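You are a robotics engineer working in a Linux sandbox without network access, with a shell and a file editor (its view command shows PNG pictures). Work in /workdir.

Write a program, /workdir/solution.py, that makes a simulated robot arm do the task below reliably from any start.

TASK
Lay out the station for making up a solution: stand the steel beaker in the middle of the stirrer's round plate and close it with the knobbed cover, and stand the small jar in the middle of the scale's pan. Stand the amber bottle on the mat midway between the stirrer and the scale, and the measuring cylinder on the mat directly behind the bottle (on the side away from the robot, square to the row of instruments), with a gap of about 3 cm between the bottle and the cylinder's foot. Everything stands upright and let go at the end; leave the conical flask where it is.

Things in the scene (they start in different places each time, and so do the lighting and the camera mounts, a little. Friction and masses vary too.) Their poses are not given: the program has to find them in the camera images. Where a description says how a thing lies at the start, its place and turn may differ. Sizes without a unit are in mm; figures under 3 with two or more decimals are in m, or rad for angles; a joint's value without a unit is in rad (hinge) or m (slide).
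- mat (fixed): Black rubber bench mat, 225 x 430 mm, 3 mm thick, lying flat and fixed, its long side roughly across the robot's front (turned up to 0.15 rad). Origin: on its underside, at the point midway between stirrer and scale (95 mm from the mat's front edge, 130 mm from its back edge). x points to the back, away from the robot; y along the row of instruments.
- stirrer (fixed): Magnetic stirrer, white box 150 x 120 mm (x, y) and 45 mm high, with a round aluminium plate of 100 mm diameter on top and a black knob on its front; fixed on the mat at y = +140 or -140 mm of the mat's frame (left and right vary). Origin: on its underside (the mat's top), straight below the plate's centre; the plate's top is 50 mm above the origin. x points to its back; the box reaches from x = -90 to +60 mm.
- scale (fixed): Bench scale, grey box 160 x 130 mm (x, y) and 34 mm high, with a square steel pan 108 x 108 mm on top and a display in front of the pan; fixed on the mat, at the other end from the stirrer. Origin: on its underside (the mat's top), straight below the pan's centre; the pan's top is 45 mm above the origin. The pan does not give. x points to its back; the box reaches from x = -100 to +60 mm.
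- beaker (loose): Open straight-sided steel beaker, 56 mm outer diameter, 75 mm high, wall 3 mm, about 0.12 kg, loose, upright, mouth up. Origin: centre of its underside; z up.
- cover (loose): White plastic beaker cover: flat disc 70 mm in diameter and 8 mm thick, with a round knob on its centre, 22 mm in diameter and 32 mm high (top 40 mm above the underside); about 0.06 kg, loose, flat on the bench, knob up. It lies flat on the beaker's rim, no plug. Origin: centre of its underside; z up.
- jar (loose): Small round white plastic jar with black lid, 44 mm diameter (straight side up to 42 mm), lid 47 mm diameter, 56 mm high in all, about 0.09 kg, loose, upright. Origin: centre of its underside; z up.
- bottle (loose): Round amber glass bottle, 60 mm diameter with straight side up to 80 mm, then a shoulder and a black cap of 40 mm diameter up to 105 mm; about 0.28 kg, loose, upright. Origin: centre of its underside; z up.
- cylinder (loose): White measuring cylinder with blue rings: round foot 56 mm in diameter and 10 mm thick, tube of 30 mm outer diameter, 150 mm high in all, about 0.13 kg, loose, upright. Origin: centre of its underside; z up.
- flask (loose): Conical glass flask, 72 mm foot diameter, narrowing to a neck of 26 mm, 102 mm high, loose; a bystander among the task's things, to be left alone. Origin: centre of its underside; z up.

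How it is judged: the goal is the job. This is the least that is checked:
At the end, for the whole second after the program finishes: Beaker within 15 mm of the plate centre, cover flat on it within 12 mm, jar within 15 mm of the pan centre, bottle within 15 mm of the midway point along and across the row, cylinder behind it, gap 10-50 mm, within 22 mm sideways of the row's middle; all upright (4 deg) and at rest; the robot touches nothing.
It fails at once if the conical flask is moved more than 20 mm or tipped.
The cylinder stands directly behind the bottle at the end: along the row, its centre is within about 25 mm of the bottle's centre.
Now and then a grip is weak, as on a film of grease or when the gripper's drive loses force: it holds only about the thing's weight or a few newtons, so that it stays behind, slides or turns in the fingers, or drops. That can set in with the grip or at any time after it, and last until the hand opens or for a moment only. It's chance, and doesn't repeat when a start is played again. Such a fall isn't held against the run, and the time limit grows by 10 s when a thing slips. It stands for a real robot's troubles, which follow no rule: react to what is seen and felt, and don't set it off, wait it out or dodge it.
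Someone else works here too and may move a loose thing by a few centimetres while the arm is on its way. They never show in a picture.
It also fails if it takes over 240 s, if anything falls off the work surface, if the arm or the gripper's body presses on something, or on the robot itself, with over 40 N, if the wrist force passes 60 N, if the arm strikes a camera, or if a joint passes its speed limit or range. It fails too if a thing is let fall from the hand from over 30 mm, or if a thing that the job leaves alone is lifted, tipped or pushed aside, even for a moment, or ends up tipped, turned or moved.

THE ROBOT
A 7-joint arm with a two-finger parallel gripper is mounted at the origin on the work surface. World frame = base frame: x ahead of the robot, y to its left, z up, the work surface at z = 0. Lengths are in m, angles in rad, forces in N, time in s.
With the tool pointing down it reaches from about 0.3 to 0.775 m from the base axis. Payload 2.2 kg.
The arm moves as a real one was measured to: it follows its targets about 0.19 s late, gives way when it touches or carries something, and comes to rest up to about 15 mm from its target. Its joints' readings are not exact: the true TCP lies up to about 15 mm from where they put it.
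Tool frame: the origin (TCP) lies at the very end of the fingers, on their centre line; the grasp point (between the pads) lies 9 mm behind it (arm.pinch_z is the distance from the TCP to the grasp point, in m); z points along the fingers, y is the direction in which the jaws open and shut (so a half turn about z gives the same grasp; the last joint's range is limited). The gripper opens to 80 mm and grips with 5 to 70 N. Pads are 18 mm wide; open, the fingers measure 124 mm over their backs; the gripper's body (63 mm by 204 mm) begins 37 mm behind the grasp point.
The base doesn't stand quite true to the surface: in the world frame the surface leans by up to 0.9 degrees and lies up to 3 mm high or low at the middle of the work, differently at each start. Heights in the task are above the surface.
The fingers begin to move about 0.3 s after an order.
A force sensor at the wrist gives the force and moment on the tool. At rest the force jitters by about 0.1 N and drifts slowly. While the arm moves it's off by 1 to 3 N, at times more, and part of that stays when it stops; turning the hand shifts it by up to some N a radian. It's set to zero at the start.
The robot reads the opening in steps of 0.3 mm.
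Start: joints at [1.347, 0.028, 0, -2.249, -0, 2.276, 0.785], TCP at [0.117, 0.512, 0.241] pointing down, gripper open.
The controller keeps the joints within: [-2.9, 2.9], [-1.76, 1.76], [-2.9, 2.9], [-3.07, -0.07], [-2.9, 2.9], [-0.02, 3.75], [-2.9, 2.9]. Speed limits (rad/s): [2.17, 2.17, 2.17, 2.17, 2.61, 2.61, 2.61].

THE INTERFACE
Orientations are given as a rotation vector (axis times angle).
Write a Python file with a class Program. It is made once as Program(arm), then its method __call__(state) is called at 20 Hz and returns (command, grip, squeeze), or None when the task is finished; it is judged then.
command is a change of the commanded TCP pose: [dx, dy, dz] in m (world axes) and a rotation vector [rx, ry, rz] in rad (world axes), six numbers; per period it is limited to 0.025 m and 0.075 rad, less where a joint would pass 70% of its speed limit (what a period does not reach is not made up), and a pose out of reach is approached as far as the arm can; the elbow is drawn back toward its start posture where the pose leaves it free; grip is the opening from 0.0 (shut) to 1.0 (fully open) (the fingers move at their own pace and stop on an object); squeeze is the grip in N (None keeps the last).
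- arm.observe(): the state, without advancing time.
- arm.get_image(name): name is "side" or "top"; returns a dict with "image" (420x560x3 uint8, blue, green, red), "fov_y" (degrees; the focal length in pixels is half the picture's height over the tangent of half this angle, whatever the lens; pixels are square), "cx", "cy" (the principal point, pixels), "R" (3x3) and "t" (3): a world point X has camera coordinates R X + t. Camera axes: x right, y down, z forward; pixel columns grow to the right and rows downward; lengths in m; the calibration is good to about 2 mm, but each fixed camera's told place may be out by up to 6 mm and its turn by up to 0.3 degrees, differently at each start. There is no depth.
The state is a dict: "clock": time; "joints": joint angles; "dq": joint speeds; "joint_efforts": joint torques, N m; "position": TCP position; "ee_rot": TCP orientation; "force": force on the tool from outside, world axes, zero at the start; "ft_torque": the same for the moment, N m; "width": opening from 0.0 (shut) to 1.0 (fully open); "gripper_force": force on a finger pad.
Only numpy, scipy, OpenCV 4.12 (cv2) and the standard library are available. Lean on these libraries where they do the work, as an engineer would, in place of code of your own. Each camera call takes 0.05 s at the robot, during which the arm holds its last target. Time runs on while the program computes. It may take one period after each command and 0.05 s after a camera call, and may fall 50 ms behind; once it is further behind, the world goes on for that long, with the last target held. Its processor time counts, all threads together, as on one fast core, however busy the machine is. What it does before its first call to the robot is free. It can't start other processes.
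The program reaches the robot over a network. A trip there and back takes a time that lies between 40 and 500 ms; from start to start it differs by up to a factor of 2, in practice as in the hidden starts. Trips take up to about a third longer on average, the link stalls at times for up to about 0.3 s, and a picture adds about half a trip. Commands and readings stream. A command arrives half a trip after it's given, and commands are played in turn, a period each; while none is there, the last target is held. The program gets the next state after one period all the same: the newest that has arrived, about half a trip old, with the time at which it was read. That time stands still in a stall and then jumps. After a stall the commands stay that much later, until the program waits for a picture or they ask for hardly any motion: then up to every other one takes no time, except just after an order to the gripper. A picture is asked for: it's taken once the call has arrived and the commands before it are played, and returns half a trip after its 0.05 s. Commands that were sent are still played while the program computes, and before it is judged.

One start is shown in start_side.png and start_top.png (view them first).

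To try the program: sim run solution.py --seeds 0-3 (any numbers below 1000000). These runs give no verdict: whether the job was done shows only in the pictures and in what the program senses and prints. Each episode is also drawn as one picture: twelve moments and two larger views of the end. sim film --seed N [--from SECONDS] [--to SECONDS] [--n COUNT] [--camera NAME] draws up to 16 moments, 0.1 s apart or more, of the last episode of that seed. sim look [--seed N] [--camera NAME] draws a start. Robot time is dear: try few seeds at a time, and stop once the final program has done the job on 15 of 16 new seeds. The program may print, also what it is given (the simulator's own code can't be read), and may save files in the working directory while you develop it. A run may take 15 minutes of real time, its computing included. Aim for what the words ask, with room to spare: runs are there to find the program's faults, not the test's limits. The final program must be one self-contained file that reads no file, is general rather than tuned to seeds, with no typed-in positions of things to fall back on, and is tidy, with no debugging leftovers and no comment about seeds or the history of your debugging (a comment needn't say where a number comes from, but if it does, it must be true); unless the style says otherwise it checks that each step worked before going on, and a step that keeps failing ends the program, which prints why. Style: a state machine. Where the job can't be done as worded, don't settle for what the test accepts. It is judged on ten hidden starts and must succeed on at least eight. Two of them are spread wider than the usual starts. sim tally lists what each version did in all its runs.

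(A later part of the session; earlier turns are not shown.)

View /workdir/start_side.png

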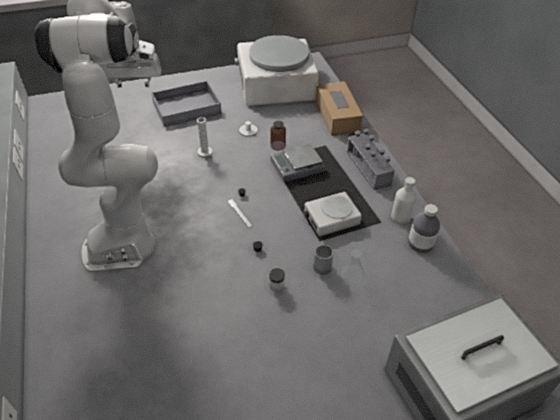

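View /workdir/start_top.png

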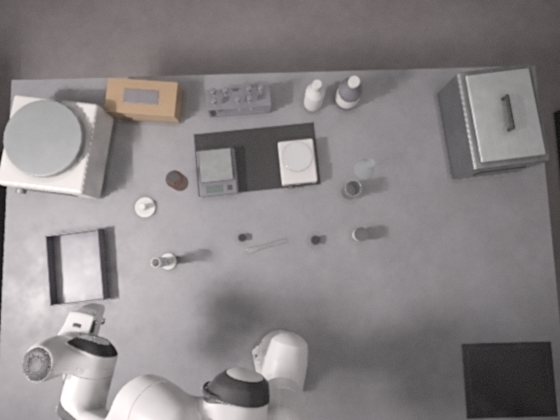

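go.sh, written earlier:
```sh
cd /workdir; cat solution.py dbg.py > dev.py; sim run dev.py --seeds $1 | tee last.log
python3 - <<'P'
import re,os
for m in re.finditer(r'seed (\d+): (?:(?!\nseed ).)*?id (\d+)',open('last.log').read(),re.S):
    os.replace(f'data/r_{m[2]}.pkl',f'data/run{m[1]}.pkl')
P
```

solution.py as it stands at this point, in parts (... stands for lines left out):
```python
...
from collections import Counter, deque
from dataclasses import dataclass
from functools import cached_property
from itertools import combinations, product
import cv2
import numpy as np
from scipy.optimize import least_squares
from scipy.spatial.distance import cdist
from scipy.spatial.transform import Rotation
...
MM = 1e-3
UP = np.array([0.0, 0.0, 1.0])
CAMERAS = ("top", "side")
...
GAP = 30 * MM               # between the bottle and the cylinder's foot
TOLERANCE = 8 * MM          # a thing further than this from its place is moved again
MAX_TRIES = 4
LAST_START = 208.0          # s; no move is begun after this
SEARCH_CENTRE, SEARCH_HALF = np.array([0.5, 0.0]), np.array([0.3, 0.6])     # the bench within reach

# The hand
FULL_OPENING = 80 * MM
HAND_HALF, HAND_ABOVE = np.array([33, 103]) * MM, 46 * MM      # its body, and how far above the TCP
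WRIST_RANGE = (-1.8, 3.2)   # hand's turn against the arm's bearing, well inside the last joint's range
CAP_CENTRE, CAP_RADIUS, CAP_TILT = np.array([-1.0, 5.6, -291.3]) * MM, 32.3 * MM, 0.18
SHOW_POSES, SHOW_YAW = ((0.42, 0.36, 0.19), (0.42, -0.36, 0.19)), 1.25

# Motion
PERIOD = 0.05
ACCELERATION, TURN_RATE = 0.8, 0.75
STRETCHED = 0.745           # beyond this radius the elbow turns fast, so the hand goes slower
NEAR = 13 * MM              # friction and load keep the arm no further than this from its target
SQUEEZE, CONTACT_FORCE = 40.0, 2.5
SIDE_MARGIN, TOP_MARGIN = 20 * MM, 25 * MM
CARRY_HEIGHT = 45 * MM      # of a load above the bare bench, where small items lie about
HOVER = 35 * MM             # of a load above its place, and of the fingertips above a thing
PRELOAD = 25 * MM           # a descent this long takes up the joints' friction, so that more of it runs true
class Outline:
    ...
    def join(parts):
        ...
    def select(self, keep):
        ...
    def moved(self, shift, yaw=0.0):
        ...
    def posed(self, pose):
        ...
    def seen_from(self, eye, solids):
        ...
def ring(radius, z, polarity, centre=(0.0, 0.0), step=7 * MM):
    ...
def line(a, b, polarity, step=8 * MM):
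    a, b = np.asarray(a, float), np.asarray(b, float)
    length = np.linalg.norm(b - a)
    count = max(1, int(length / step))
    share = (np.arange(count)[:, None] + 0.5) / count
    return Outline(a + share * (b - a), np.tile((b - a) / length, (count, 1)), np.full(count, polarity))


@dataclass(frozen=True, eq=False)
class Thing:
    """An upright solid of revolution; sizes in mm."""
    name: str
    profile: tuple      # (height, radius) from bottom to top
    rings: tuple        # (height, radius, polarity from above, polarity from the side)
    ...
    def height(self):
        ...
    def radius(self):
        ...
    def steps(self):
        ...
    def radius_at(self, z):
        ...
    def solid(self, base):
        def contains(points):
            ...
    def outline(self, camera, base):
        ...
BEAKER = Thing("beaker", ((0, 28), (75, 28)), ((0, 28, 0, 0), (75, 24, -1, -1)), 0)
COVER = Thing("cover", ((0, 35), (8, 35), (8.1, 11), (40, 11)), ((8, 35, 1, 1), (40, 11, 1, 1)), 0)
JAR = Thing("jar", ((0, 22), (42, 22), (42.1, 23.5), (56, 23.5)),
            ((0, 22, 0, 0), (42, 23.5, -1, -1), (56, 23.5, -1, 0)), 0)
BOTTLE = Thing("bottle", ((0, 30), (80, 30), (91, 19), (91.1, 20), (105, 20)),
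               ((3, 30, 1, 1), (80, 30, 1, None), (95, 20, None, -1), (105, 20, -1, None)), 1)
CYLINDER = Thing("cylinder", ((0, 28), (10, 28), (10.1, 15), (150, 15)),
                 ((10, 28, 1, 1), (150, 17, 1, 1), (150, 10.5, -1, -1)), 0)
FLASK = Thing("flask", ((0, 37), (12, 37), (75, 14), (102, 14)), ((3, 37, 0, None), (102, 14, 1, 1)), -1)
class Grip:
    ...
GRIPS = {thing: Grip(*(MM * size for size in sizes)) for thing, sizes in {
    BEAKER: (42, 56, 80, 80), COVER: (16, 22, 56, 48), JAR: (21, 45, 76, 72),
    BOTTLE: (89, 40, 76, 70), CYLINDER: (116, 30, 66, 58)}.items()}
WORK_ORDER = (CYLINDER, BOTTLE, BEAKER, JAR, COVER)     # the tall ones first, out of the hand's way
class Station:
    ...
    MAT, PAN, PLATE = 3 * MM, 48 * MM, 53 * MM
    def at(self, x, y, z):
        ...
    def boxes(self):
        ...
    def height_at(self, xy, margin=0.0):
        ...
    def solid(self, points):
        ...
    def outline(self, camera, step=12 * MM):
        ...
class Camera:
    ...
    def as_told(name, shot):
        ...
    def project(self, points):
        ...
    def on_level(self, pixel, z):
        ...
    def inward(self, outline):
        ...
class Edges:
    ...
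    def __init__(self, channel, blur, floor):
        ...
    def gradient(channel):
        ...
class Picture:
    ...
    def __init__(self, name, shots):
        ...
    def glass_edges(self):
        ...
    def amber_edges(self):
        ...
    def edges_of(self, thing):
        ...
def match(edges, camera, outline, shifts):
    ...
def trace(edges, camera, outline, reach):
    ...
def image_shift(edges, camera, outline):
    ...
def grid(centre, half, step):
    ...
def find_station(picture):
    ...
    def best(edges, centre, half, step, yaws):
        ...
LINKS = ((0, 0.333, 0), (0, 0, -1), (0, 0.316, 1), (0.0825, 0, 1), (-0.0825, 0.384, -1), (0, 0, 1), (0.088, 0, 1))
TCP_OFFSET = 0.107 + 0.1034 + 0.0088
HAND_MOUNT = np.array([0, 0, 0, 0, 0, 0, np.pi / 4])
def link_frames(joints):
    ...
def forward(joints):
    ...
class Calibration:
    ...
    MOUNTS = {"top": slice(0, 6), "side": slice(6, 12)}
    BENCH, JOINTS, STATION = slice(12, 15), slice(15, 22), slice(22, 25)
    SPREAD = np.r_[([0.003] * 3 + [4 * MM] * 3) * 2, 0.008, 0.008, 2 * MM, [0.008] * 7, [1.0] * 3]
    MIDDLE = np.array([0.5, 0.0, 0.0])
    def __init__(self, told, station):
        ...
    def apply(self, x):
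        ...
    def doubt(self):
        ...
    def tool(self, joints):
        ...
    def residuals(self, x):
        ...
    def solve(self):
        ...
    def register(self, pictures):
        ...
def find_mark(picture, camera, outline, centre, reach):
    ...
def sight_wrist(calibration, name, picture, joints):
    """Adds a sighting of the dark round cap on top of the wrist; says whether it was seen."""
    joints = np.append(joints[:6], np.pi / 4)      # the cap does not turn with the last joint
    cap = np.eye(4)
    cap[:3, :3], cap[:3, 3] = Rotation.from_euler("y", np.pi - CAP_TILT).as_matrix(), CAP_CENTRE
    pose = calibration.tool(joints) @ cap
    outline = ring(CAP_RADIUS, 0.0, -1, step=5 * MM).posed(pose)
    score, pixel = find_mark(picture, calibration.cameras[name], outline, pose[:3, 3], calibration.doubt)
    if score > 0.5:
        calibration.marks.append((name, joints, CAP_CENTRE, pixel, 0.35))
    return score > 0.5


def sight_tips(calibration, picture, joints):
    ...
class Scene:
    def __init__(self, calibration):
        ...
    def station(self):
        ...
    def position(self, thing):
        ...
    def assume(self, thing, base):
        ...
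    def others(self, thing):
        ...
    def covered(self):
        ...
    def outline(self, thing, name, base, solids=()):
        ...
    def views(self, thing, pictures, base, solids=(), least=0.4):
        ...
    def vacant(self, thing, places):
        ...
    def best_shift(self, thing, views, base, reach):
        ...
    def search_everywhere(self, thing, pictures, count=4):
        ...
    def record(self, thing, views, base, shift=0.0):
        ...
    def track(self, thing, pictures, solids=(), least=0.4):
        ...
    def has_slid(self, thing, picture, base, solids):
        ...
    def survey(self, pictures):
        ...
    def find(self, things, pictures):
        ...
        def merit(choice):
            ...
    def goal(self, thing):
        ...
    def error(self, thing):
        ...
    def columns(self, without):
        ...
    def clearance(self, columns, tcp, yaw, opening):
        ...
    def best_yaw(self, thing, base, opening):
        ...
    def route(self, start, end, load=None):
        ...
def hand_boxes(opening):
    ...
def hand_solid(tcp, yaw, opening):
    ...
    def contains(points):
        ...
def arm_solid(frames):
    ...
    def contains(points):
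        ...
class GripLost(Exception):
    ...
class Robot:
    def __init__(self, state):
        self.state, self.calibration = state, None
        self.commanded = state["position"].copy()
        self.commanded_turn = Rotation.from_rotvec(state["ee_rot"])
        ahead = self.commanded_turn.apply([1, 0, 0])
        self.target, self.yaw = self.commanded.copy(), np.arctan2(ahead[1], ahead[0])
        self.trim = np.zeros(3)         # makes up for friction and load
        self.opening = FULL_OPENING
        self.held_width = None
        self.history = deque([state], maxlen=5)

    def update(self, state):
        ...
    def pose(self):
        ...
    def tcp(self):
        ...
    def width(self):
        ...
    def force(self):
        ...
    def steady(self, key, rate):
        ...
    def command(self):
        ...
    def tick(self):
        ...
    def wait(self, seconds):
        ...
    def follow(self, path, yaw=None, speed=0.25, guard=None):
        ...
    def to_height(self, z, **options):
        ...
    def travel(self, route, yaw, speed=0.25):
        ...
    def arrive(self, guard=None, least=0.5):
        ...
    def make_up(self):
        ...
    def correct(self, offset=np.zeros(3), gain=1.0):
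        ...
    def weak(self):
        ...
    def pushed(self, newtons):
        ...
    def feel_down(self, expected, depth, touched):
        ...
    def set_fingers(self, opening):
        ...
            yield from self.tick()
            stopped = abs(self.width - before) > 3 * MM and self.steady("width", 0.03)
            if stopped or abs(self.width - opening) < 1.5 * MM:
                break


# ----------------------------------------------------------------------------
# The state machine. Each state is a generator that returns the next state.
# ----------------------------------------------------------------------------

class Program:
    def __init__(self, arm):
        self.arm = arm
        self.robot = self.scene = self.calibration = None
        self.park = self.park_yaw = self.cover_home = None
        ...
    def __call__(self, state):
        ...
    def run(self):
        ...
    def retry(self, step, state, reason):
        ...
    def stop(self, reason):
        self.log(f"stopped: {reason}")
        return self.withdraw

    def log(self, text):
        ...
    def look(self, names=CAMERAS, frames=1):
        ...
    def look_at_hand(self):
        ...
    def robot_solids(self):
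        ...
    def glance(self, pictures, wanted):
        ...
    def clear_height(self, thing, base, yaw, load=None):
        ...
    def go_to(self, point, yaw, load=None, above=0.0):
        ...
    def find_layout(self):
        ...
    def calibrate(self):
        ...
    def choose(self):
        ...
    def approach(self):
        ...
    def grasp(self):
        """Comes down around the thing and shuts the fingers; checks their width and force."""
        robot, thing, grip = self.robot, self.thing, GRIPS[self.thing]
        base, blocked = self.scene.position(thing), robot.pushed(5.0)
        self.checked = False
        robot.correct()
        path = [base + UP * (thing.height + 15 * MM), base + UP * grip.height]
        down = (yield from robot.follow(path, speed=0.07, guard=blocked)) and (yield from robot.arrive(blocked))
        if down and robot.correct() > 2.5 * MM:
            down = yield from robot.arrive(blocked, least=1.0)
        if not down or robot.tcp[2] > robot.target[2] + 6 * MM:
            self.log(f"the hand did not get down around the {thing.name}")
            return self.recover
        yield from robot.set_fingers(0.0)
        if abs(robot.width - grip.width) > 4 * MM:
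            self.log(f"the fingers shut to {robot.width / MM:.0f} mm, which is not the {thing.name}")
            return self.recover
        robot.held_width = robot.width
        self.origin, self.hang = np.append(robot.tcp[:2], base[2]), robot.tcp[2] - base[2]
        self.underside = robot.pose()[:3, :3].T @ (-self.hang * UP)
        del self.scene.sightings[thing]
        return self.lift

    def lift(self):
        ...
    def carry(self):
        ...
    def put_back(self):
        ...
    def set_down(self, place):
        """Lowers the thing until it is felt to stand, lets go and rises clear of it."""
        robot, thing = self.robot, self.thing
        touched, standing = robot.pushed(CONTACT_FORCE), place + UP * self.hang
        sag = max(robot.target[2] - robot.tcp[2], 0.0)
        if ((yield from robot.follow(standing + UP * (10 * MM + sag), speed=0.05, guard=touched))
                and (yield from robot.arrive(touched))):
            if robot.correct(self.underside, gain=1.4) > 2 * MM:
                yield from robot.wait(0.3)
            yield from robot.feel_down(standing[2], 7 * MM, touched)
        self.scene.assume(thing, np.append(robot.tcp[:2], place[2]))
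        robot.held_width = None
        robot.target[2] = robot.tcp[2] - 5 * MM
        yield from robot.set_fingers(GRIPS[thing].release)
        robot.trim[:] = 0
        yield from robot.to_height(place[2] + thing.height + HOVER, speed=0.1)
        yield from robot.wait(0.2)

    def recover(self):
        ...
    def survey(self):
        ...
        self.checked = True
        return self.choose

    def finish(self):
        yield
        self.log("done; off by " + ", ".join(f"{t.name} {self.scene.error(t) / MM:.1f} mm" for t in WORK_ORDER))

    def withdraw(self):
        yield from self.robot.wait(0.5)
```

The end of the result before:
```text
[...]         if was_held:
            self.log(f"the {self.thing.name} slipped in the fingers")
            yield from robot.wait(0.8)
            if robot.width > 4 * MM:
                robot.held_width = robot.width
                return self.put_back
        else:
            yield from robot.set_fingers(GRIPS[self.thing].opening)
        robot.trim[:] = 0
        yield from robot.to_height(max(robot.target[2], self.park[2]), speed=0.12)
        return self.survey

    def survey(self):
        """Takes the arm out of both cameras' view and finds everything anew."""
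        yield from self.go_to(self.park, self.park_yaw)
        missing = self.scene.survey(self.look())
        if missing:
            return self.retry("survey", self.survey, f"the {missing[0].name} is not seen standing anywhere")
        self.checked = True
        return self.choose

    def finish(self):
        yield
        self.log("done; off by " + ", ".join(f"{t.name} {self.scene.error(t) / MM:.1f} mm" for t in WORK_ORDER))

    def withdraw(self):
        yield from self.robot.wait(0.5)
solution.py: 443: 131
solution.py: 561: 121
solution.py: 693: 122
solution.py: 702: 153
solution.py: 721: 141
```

```bash
cd /workdir; sed -n '331,470p;555,740p' solution.py
```

```text


def find_station(picture):
    """Searches the bench ahead of the arm for the station, coarsely and then finely: (score, station)."""
    camera = picture.told

    def best(edges, centre, half, step, yaws):
        shifts, found = grid((0, 0), half, step), []
        for side, yaw in product((1, -1), yaws):
            outline = Station(*centre, yaw, side).outline(camera, 2.5 * step + 8 * MM)
            scores = match(edges, camera, outline, shifts)
            found.append((scores.max(), Station(*(centre + shifts[scores.argmax(), :2]), yaw, side)))
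        return max(found, key=lambda f: f[0])

    _, rough = best(Edges(picture.grey, 2.0, 2.0), SEARCH_CENTRE, SEARCH_HALF / [1.2, 2.4], 10 * MM,
                    np.arange(-0.3, 0.31, 0.03))
    return best(picture.edges, np.array([rough.x, rough.y]), 16 * MM, 2 * MM,
                rough.yaw + np.arange(-0.04, 0.041, 0.01))


# ----------------------------------------------------------------------------
# Calibration
# ----------------------------------------------------------------------------

LINKS = ((0, 0.333, 0), (0, 0, -1), (0, 0.316, 1), (0.0825, 0, 1), (-0.0825, 0.384, -1), (0, 0, 1), (0.088, 0, 1))
TCP_OFFSET = 0.107 + 0.1034 + 0.0088
HAND_MOUNT = np.array([0, 0, 0, 0, 0, 0, np.pi / 4])


def link_frames(joints):
    """The seven joints' frames (4 x 4), from the arm's modified Denavit-Hartenberg table."""
    frames = [np.eye(4)]
    for (a, d, twist), q in zip(LINKS, joints - HAND_MOUNT):
        c, s, flat = np.cos(q), np.sin(q), 1 - abs(twist)
        frames.append(frames[-1] @ [[c, -s, 0, a], [s * flat, c * flat, -twist, -d * twist],
                                    [s * twist, c * twist, flat, d * flat], [0, 0, 0, 1]])
    return np.array(frames[1:])


def forward(joints):
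    """The TCP's pose (4 x 4)."""
    pose = link_frames(joints)[-1]
    pose[:3, 3] += TCP_OFFSET * pose[:3, 2]
    return pose


class Calibration:
    """Least-squares estimate of what is not known exactly: both camera mounts, the lean of the
    bench, the offsets of the joint readings and the station's pose. It defines the bench frame,
    close to the world frame but with the work surface at z = 0, in which the job is planned."""

    MOUNTS = {"top": slice(0, 6), "side": slice(6, 12)}
    BENCH, JOINTS, STATION = slice(12, 15), slice(15, 22), slice(22, 25)
    SPREAD = np.r_[([0.003] * 3 + [4 * MM] * 3) * 2, 0.008, 0.008, 2 * MM, [0.008] * 7, [1.0] * 3]
    MIDDLE = np.array([0.5, 0.0, 0.0])

    def __init__(self, told, station):
        self.told, self.first_station = told, station
        self.x = np.zeros(len(self.SPREAD))
        self.station_edges = {}     # camera -> (points in the mat's frame, pixels, normals)
        self.pairs = []             # (height, top pixel, side pixel) of a point of known height
        self.marks = []             # (camera, joints, point in the tool frame, pixel, sigma)
        self.touches = []           # (joints, height of the surface under the TCP)
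        self.apply(self.x)

    def apply(self, x):
        lean = Rotation.from_rotvec([*x[self.BENCH][:2], 0.0]).as_matrix()
        self.from_world = np.eye(4)
        self.from_world[:3, :3] = lean
        self.from_world[:3, 3] = self.MIDDLE - lean @ self.MIDDLE + x[self.BENCH][2] * UP
        self.offsets = x[self.JOINTS]
        self.cameras = {}
        for name, told in self.told.items():
            turn, shift = x[self.MOUNTS[name]].reshape(2, 3)
            self.cameras[name] = Camera(name, told.focal, told.centre,
                                        Rotation.from_rotvec(turn).as_matrix() @ told.rotation @ lean.T,
                                        lean @ (told.eye + shift) + self.from_world[:3, 3])
        first = self.first_station
        self.station = Station(*(x[self.STATION] + [first.x, first.y, first.yaw]), first.side)

    @property
    def doubt(self):
        """How far from its computed place the hand may be seen."""
        return 30 * MM if len(self.marks) < 6 else 9 * MM

    def tool(self, joints):
        """True pose of the TCP in the bench frame for these joint readings."""
        return self.from_world @ forward(joints + self.offsets)

    def residuals(self, x):
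        self.apply(x)
        top, side = (self.cameras[name] for name in CAMERAS)
        out = [x / self.SPREAD]
        for name, (points, pixels, normals) in self.station_edges.items():
            gaps = self.cameras[name].project(self.station.at(*points.T)) - pixels
            out.append(np.sum(gaps * normals, axis=1) / 1.5)
        out += [(side.project(top.on_level(above, z)) - aside) / 0.5 for z, above, aside in self.pairs]
        for name, joints, point, pixel, sigma in self.marks:
            pose = self.tool(joints)
            out.append((self.cameras[name].project(pose[:3, :3] @ point + pose[:3, 3]) - pixel) / sigma)
        out += [[(self.tool(joints)[2, 3] - z) / (0.5 * MM)] for joints, z in self.touches]
        return np.concatenate(out)

    def solve(self):
        self.x = least_squares(self.residuals, self.x, x_scale=np.minimum(self.SPREAD, 0.01),
                               loss="soft_l1", f_scale=2.0, ftol=1e-3, max_nfev=8).x
        self.apply(self.x)

    def register(self, pictures):
        """Brings the cameras into agreement on the station's edges."""
        shifts = grid((0, 0), 36 * MM, 2 * MM)
        side = self.cameras["side"]
        self.x[self.MOUNTS["side"]][3:] -= shifts[match(pictures["side"].edges, side, self.station.outline(side), shifts).argmax()]
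        self.apply(self.x)
        for reach in (2.5, 1.5):
            for name, camera in self.cameras.items():
                points, pixels, normals = trace(pictures[name].edges, camera, self.station.outline(camera), reach)
                local = Rotation.from_euler("z", -self.station.yaw).apply(points - self.station.at(0, 0, 0))
                self.station_edges[name] = (local, pixels, normals)
            self.solve()


def find_mark(picture, camera, outline, centre, reach):
    """Looks for an outline up to `reach` across the line of sight: (score, pixel of its centre)."""
    shifts = grid((0, 0), reach, 1.5 * MM) @ camera.rotation
    scores = match(picture.edges, camera, outline, shifts)
    shift = shifts[scores.argmax()]
    return scores.max(), camera.project(centre + shift) + image_shift(picture.edges, camera, outline.moved(shift))


def sight_wrist(calibration, name, picture, joints):
    """Adds a sighting of the dark round cap on top of the wrist; says whether it was seen."""
    joints = np.append(joints[:6], np.pi / 4)      # the cap does not turn with the last joint
    cap = np.eye(4)
    cap[:3, :3], cap[:3, 3] = Rotation.from_euler("y", np.pi - CAP_TILT).as_matrix(), CAP_CENTRE
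    pose = calibration.tool(joints) @ cap
    outline = ring(CAP_RADIUS, 0.0, -1, step=5 * MM).posed(pose)
    score, pixel = find_mark(picture, calibration.cameras[name], outline, pose[:3, 3], calibration.doubt)
    if score > 0.5:
        calibration.marks.append((name, joints, CAP_CENTRE, pixel, 0.35))
        for base in grid(SEARCH_CENTRE, SEARCH_HALF - tile / 2, tile):
            here = base + grid((0, 0), tile / 2, 5 * MM)
            here[:, 2] = self.station.height_at(here)
            here = here[self.station.height_at(here, 0.5 * thing.radius) < here[:, 2] + 6 * MM]
            if len(here):
                places.append(here)
                scores.append(sum(match(pictures[name].edges_of(thing), camera, thing.outline(camera, base), here - base)
                                  for name, camera in self.calibration.cameras.items()))
        places, scores = np.concatenate(places), np.concatenate(scores)
        for other, at in self.others(thing).items():
            scores[np.hypot(*(places - at)[:, :2].T) < 0.85 * (thing.radius + other.radius)] = -1
        likely = []
        for _ in range(count):
            likely.append((places[scores.argmax()], 6 * MM))
            scores[np.linalg.norm(places - likely[-1][0], axis=1) < 30 * MM] = -1
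        if thing is COVER and BEAKER in self.sightings:
            likely.append((self.goal(COVER), 30 * MM))
        found = []
        for base, reach in likely:
            views = self.views(thing, pictures, base)
            score, shift = self.best_shift(thing, views, base, reach) if views else (0.0, 0.0)
            found.append((score, base + shift))
        return found

    def record(self, thing, views, base, shift=0.0):
        middle = base + shift + UP * thing.height / 2
        self.sightings[thing] = (base[2], {
            camera.name: camera.project(middle) + image_shift(edges, camera, outline.moved(shift))
            for edges, camera, outline in views})
        self.unconfirmed.discard(thing)

    def track(self, thing, pictures, solids=(), least=0.4):
        """Looks for the thing at or near its last place and updates it; says whether it was seen."""
        last = self.position(thing)
        views = self.views(thing, pictures, last, solids, least)
        if not views:
            return False
        score, shift = self.best_shift(thing, views, last, 75 * MM)
        near_score, near_shift = self.best_shift(thing, views, last, 3 * MM)
        if score > max(near_score + 0.1, 0.27):
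            self.record(thing, views, last, shift)
        elif near_score < 0.22:
            return False
        elif thing in self.unconfirmed or len(views) >= len(self.sightings[thing][1]):
            self.record(thing, views, last, near_shift)
        return True

    def has_slid(self, thing, picture, base, solids):
        """Whether the side camera sees a held thing hang clearly lower than `base`."""
        shifts = np.outer(np.arange(4, -40, -2) * MM, UP)
        for view in self.views(thing, {"side": picture}, base, solids, 0.3):
            scores = match(*view, shifts)
            return scores.max() > max(scores[shifts[:, 2] > -5 * MM].max() + 0.12, 0.25)
        return False

    def survey(self, pictures):
        """Finds everything in an unobstructed pair of pictures; returns the things not found."""
        if COVER not in self.sightings or not self.track(COVER, pictures):      # first, as it may hide the beaker
            self.sightings.pop(COVER, None)
            self.find([COVER], pictures)
        for thing in list(self.sightings):
            if thing is COVER or (thing is BEAKER and self.covered()):
                continue
            if not self.track(thing, pictures) and thing is not FLASK:
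                del self.sightings[thing]
        for group in (WORK_ORDER, (FLASK,)):
            self.find([thing for thing in group if thing not in self.sightings], pictures)
        return [thing for thing in (*WORK_ORDER, FLASK) if thing not in self.sightings]

    def find(self, things, pictures):
        """Finds things anywhere, jointly, so that two that look alike do not get the same place."""
        def merit(choice):
            clash = any(np.linalg.norm(a[1] - b[1]) < 40 * MM for a, b in combinations(choice, 2))
            return sum(score for score, _ in choice) - clash

        best = max(product(*(self.search_everywhere(thing, pictures) for thing in things)), key=merit)
        for thing, (score, base) in zip(things, best):
            if score > (0.12 if thing is FLASK else 0.22):
                self.record(thing, self.views(thing, pictures, base), base)

    def goal(self, thing):
        """Where the thing's underside belongs."""
        station = self.station
        if thing is BEAKER:
            return station.at(0, 140 * MM * station.side, station.PLATE)
        if thing is JAR:
            return station.at(0, -140 * MM * station.side, station.PAN)
        if thing is BOTTLE:
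            return station.at(0, 0, station.MAT)
        if thing is COVER:
            return self.position(BEAKER) + UP * BEAKER.height
        return station.at(BOTTLE.radius + GAP + CYLINDER.radius, 0, station.MAT)

    def error(self, thing):
        return np.linalg.norm(self.position(thing) - self.goal(thing))

    def columns(self, without):
        """All but one thing, and the instruments, as upright columns: rows of (x, y, radius, top)."""
        rows = [(*at[:2], max(r0, r1) * MM, at[2] + z1 * MM) for other, at in self.others(without).items()
                for (_, r0), (z1, r1) in other.steps]
        spots = self.station.at(*grid((-0.02, 0), (0.08, 0.21), 10 * MM).T)
        tops = self.station.height_at(spots)
        raised = tops > Station.MAT
        return np.vstack(rows + [np.c_[spots[raised, :2], np.full(raised.sum(), 5 * MM), tops[raised]]])

    def clearance(self, columns, tcp, yaw, opening):
        """Sideways room around the hand, pointing down, with its TCP at `tcp`."""
        local = np.abs(Rotation.from_euler("z", -yaw).apply(np.c_[columns[:, :2] - tcp[:2], columns[:, 2] * 0]))
        room = 1.0
        for half_x, half_y, above in hand_boxes(opening):
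            gaps = np.hypot(*np.maximum(local[:, :2] - [half_x, half_y], 0).T) - columns[:, 2]
            room = min(room, gaps[columns[:, 3] > tcp[2] + above - 8 * MM].min(initial=1.0))
        return room

    def best_yaw(self, thing, base, opening):
        """The hand's turn at a thing standing on `base`: roomy, and leaving the side camera its view."""
        tcp, columns = base + UP * GRIPS[thing].height, self.columns(thing)
        view = base - self.calibration.cameras["side"].eye
        square, options = np.arctan2(view[1], view[0]), []
        for yaw in square + np.radians(np.arange(-100, 91, 5)):
            if WRIST_RANGE[0] < yaw - np.arctan2(base[1], base[0]) < WRIST_RANGE[1]:
                room = self.clearance(columns, tcp, yaw, opening)
                extent = np.abs(Rotation.from_euler("z", yaw).as_matrix()[:2, :2]) @ HAND_HALF
                inside = np.min(SEARCH_HALF - np.abs(tcp[:2] - SEARCH_CENTRE) - extent)
                merit = min(room, 30 * MM) + 0.5 * min(inside, 20 * MM) - 4 * MM * abs(yaw - square)
                options.append((merit, yaw, room))
        return max(options)[1:]

    def route(self, start, end, load=None):
        """A low, short, level curve for the TCP that clears everything: an array of points."""
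        columns, share = self.columns(load), np.linspace(0, 1, 25)[:, None]
        parts = [(0.065, 0.0), (np.hypot(*HAND_HALF), HAND_ABOVE)]      # radius, height above the TCP
        floor = max(start[2], end[2])
        if load:
            parts = [(0.055, 0.0), parts[1], (load.radius, -GRIPS[load].height)]
            floor = max(floor, GRIPS[load].height + CARRY_HEIGHT)
        chord = end[:2] - start[:2]
        normal = np.array([-chord[1], chord[0]]) / max(np.linalg.norm(chord), 0.1)
        loose = np.array([(*at[:2], other.radius, 3 if other is FLASK else 1) for other, at in self.others(load).items()])
        options = []
        for bow, skew in product(np.arange(-0.5, 0.51, 0.1), (0.0, -0.35, 0.35)):
            path = start[:2] + share * chord + 2 * share * (1 - share) * (bow * normal + skew * chord)
            gaps = cdist(path, columns[:, :2]).min(axis=0) - columns[:, 2]
            height = max([floor] + [columns[gaps < radius + SIDE_MARGIN, 3].max(initial=0) + TOP_MARGIN - above
                                    for radius, above in parts])
            radii = np.hypot(*path.T)
            cost = np.linalg.norm(np.diff(path, axis=0), axis=1).sum() + (5 if load else 2) * height
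            cost += 0.01 * abs(skew) + 50 * (max(0, min(0.34, radii[0], radii[-1]) - radii.min()) + max(0, radii.max() - max(0.72, radii[0], radii[-1])))
            if load:
                passing = cdist(path, loose[:, :2]).min(axis=0) - loose[:, 2] - load.radius
                cost += 5 * loose[:, 3] @ np.maximum(0.04 - passing, 0)
            options.append((cost, np.c_[path, np.full(len(path), height)]))
        return min(options, key=lambda option: option[0])[1]


def hand_boxes(opening):
    """Fingers, body and wrist as (half size along x, along y, height of the underside above the TCP)."""
    return (11 * MM, opening / 2 + 22 * MM, 0.0), (*HAND_HALF, HAND_ABOVE), (50 * MM, 90 * MM, 110 * MM)


def hand_solid(tcp, yaw, opening):
    """What the hand hides from a camera."""
    def contains(points):
        dx, dy, dz = np.moveaxis(points - tcp, -1, 0)
        x, y = np.abs(np.cos(yaw) * dx + np.sin(yaw) * dy), np.abs(np.cos(yaw) * dy - np.sin(yaw) * dx)
        between_fingers = (y < opening / 2) & (dz < HAND_ABOVE)
        return np.any([(x < hx) & (y < hy) & (dz > above) for hx, hy, above in hand_boxes(opening)], axis=0) & ~between_fingers & (dz < 0.16)
    return contains


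def arm_solid(frames):
    """What the arm hides from a camera: balls along its links."""
    joints = np.vstack([frames[1:, :3, 3], frames[-1, :3, 3] + [[0, 0, 0.04], [0, 0, -0.05]]])
    balls = np.concatenate([np.linspace(a, b, 1 + int(np.linalg.norm(b - a) / 0.05) * 2)
                            for a, b in zip(joints, joints[1:])] + [joints[-1:]])

    def contains(points):
        return cdist(points.reshape(-1, 3), balls).min(axis=1).reshape(points.shape[:-1]) < 0.07
    return contains


# ----------------------------------------------------------------------------
# Motion. The methods that take time are generators which yield once a period.
# ----------------------------------------------------------------------------

class GripLost(Exception):
```

```bash
cd /workdir; python3 - <<'E'
s=open('solution.py').read()
def rep(a,b):
    global s
    assert s.count(a)==1,(a,s.count(a)); s=s.replace(a,b)
def cut(a,b,new):
    global s
    assert s.count(a)==1,(a,s.count(a))
    i=s.index(a); j=s.index(b,i) if b else len(s); s=s[:i]+new+s[j:]
rep('''        self.x[self.MOUNTS["side"]][3:] -= shifts[match(pictures["side"].edges, side, self.station.outline(side), shifts).argmax()]
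''','''        scores = match(pictures["side"].edges, side, self.station.outline(side), shifts)
        self.x[self.MOUNTS["side"]][3:] -= shifts[scores.argmax()]
''')
rep('''                scores.append(sum(match(pictures[name].edges_of(thing), camera, thing.outline(camera, base), here - base)
                                  for name, camera in self.calibration.cameras.items()))
''','''                views = [(pictures[name].edges_of(thing), camera, thing.outline(camera, base))
                         for name, camera in self.calibration.cameras.items()]
                scores.append(sum(match(*view, here - base) for view in views))
''')
rep('''        loose = np.array([(*at[:2], other.radius, 3 if other is FLASK else 1) for other, at in self.others(load).items()])
''','''        loose = np.array([(*at[:2], other.radius, 3 if other is FLASK else 1)     # x, y, radius, care
                          for other, at in self.others(load).items()])
''')
cut("            radii = np.hypot(*path.T)","                passing =",'''            radii = np.hypot(*path.T)
            too_near = max(0, min(0.34, radii[0], radii[-1]) - radii.min())
            too_far = max(0, radii.max() - max(0.72, radii[0], radii[-1]))
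            cost = np.linalg.norm(np.diff(path, axis=0), axis=1).sum() + (5 if load else 2) * height
            cost += 0.01 * abs(skew) + 50 * (too_near + too_far)
            if load:        # it may drop, so it gives the loose things a wide berth
''')
rep('''        return np.any([(x < hx) & (y < hy) & (dz > above) for hx, hy, above in hand_boxes(opening)], axis=0) & ~between_fingers & (dz < 0.16)
''','''        boxes = [(x < half_x) & (y < half_y) & (dz > above) for half_x, half_y, above in hand_boxes(opening)]
        return np.any(boxes, axis=0) & ~between_fingers & (dz < 0.16)
''')
rep("sag = max(robot.target[2] - robot.tcp[2], 0.0)","sag = np.clip(robot.target[2] - robot.tcp[2], 0.0, 8 * MM)")
rep("; says whether it was seen.\"\"\"\n    joints = np.append",".\"\"\"\n    joints = np.append")
rep("    return score > 0.5\n","")
rep("CAP_CENTRE, CAP_RADIUS, CAP_TILT = np.array([-1.0, 5.6, -291.3]) * MM, 32.3 * MM, 0.18\nSHOW_POSES, SHOW_YAW = ((0.42, 0.36, 0.19), (0.42, -0.36, 0.19)), 1.25\n",
"""CAP_CENTRE = np.array([-1.0, 5.6, -291.3]) * MM     # the dark cap on top of the wrist, from the TCP
CAP_RADIUS, CAP_TILT = 32.3 * MM, 0.18
SHOW_POSES, SHOW_YAW = ((0.42, 0.36, 0.19), (0.42, -0.36, 0.19)), 1.25      # where the cameras are shown the hand
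""")
rep("    rings: tuple        # (height, radius, polarity from above, polarity from the side)","    rings: tuple        # (height, radius, polarity from above, polarity from the side); None: not visible")
rep("        self.trim = np.zeros(3)         # makes up for friction and load","        self.trim = np.zeros(3)         # makes up for friction in the joints")
rep("    def withdraw(self):\n        yield from self.robot.wait(0.5)","    def halt(self):\n        yield from self.robot.wait(0.5)")
rep("return self.withdraw","return self.halt")
rep('''# The state machine. Each state is a generator that returns the next state.
''','''# The state machine. Each state is a generator that returns the next state:
#   find_layout -> calibrate -> choose -> approach -> grasp -> lift -> carry -> choose ...
#   choose -> survey -> choose -> finish, once everything is seen in its place
#   a weak grip -> put_back -> choose;  a missed or lost grip -> recover -> survey
#   a step that keeps failing -> halt
''')
rep('''checks their width and force."""''','''checks their width."""''')
open('solution.py','w').write(s)
E
awk 'length>120' solution.py; python3 -m pyflakes solution.py 2>/dev/null
cp dbg.py dbg0.py; cat >> dbg.py <<'E'

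_Q=Program
class Program(_Q):
    "recovery test: fakes a lost grip by opening the fingers low over the destination"
    done=set()
    def __call__(s,st):
        r=super().__call__(st)
        if r and s.cur=='carry' and s.thing.name in('cover','jar') and s.thing not in s.done and s.robot.held_width:
            g=s.scene.goal(s.thing)
            if np.hypot(*(s.robot.tcp-g)[:2])<.02 and s.robot.tcp[2]-g[2]-s.hang<.026:
                s.done.add(s.thing); s.n=8
        if getattr(s,'n',0)>0:
            s.n-=1; return r[0]*[1,1,0,1,1,1]+[0,0,r[0][2],0,0,0],r[1]+(s.robot.held_width or 0)/.08+.12,r[2]
        return r
E
sed -i 's/^        if getattr(s,.n.,0)>0:/        if getattr(s,"n",0)==1: s.robot.held_width=.2\n&/; s/r\[1\]+(s.robot.held_width or 0)\/.08+.12/0.8/' dbg.py
bash go.sh 20-21; cp dbg0.py dbg.py
```

```text
seed 20: ran (215.1 s, 3.96 s of it while the program computed)
  peaks (forces smoothed over 0.04 s; joint_speed as a share of its limit): {'wrist_N': 11.92, 'joint_speed': 0.43}; upsets: ['beaker was moved 26 mm at 5.9 s']
  printed:
      37.0 s  set down the cylinder
      54.2 s  set down the bottle
      61.0 s  the grip on the cylinder is weak
      68.9 s  the cylinder or a neighbour has been moved
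      83.5 s  set down the cylinder
     101.3 s  set down the beaker
     116.8 s  the jar slipped in the fingers
     129.3 s  the jar or a neighbour has been moved
     147.7 s  set down the jar
     163.3 s  the cover slipped in the fingers
     164.2 s  the cover slipped in the fingers
     188.9 s  set down the jar
     208.5 s  set down the cover
     213.6 s  done; off by cylinder 3.2 mm, bottle 5.3 mm, beaker 7.4 mm, jar 4.0 mm, cover 2.5 mm
    id 366372
    cylinder [-3.1 -0.7  0. ]; bottle [-5.3  0.2  0. ]; beaker [-5.7  4.7  0. ]; jar [-3.6  1.6 -0. ]; cover [-2.5 -0.3  0. ]; 
seed 21: ran (182.41 s, 4.78 s of it while the program computed)
  peaks (forces smoothed over 0.04 s; joint_speed as a share of its limit): {'wrist_N': 10.23, 'joint_speed': 0.43}
  printed:
      24.7 s  the grip on the cylinder is weak
      45.4 s  set down the cylinder
      63.0 s  set down the bottle
      81.8 s  set down the beaker
      97.1 s  the jar slipped in the fingers
     125.4 s  set down the jar
     139.4 s  the cover slipped in the fingers
     140.3 s  the cover slipped in the fingers
     154.2 s  the grip on the cover is weak
     175.7 s  set down the cover
     180.9 s  done; off by cylinder 2.8 mm, bottle 4.5 mm, beaker 7.1 mm, jar 4.0 mm, cover 3.4 mm
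    id 184173
    cylinder [-2.1  1.9  0. ]; bottle [ 3.9  2.3 -0. ]; beaker [5.3 4.6 0. ]; jar [ 0.9 -3.9  0. ]; cover [2.8 1.8 0. ]; 
seed 20 drawn, picture: /workdir/pics/film_46_20.png
seed 21 drawn, picture: /workdir/pics/film_46_21.png
2 run
```

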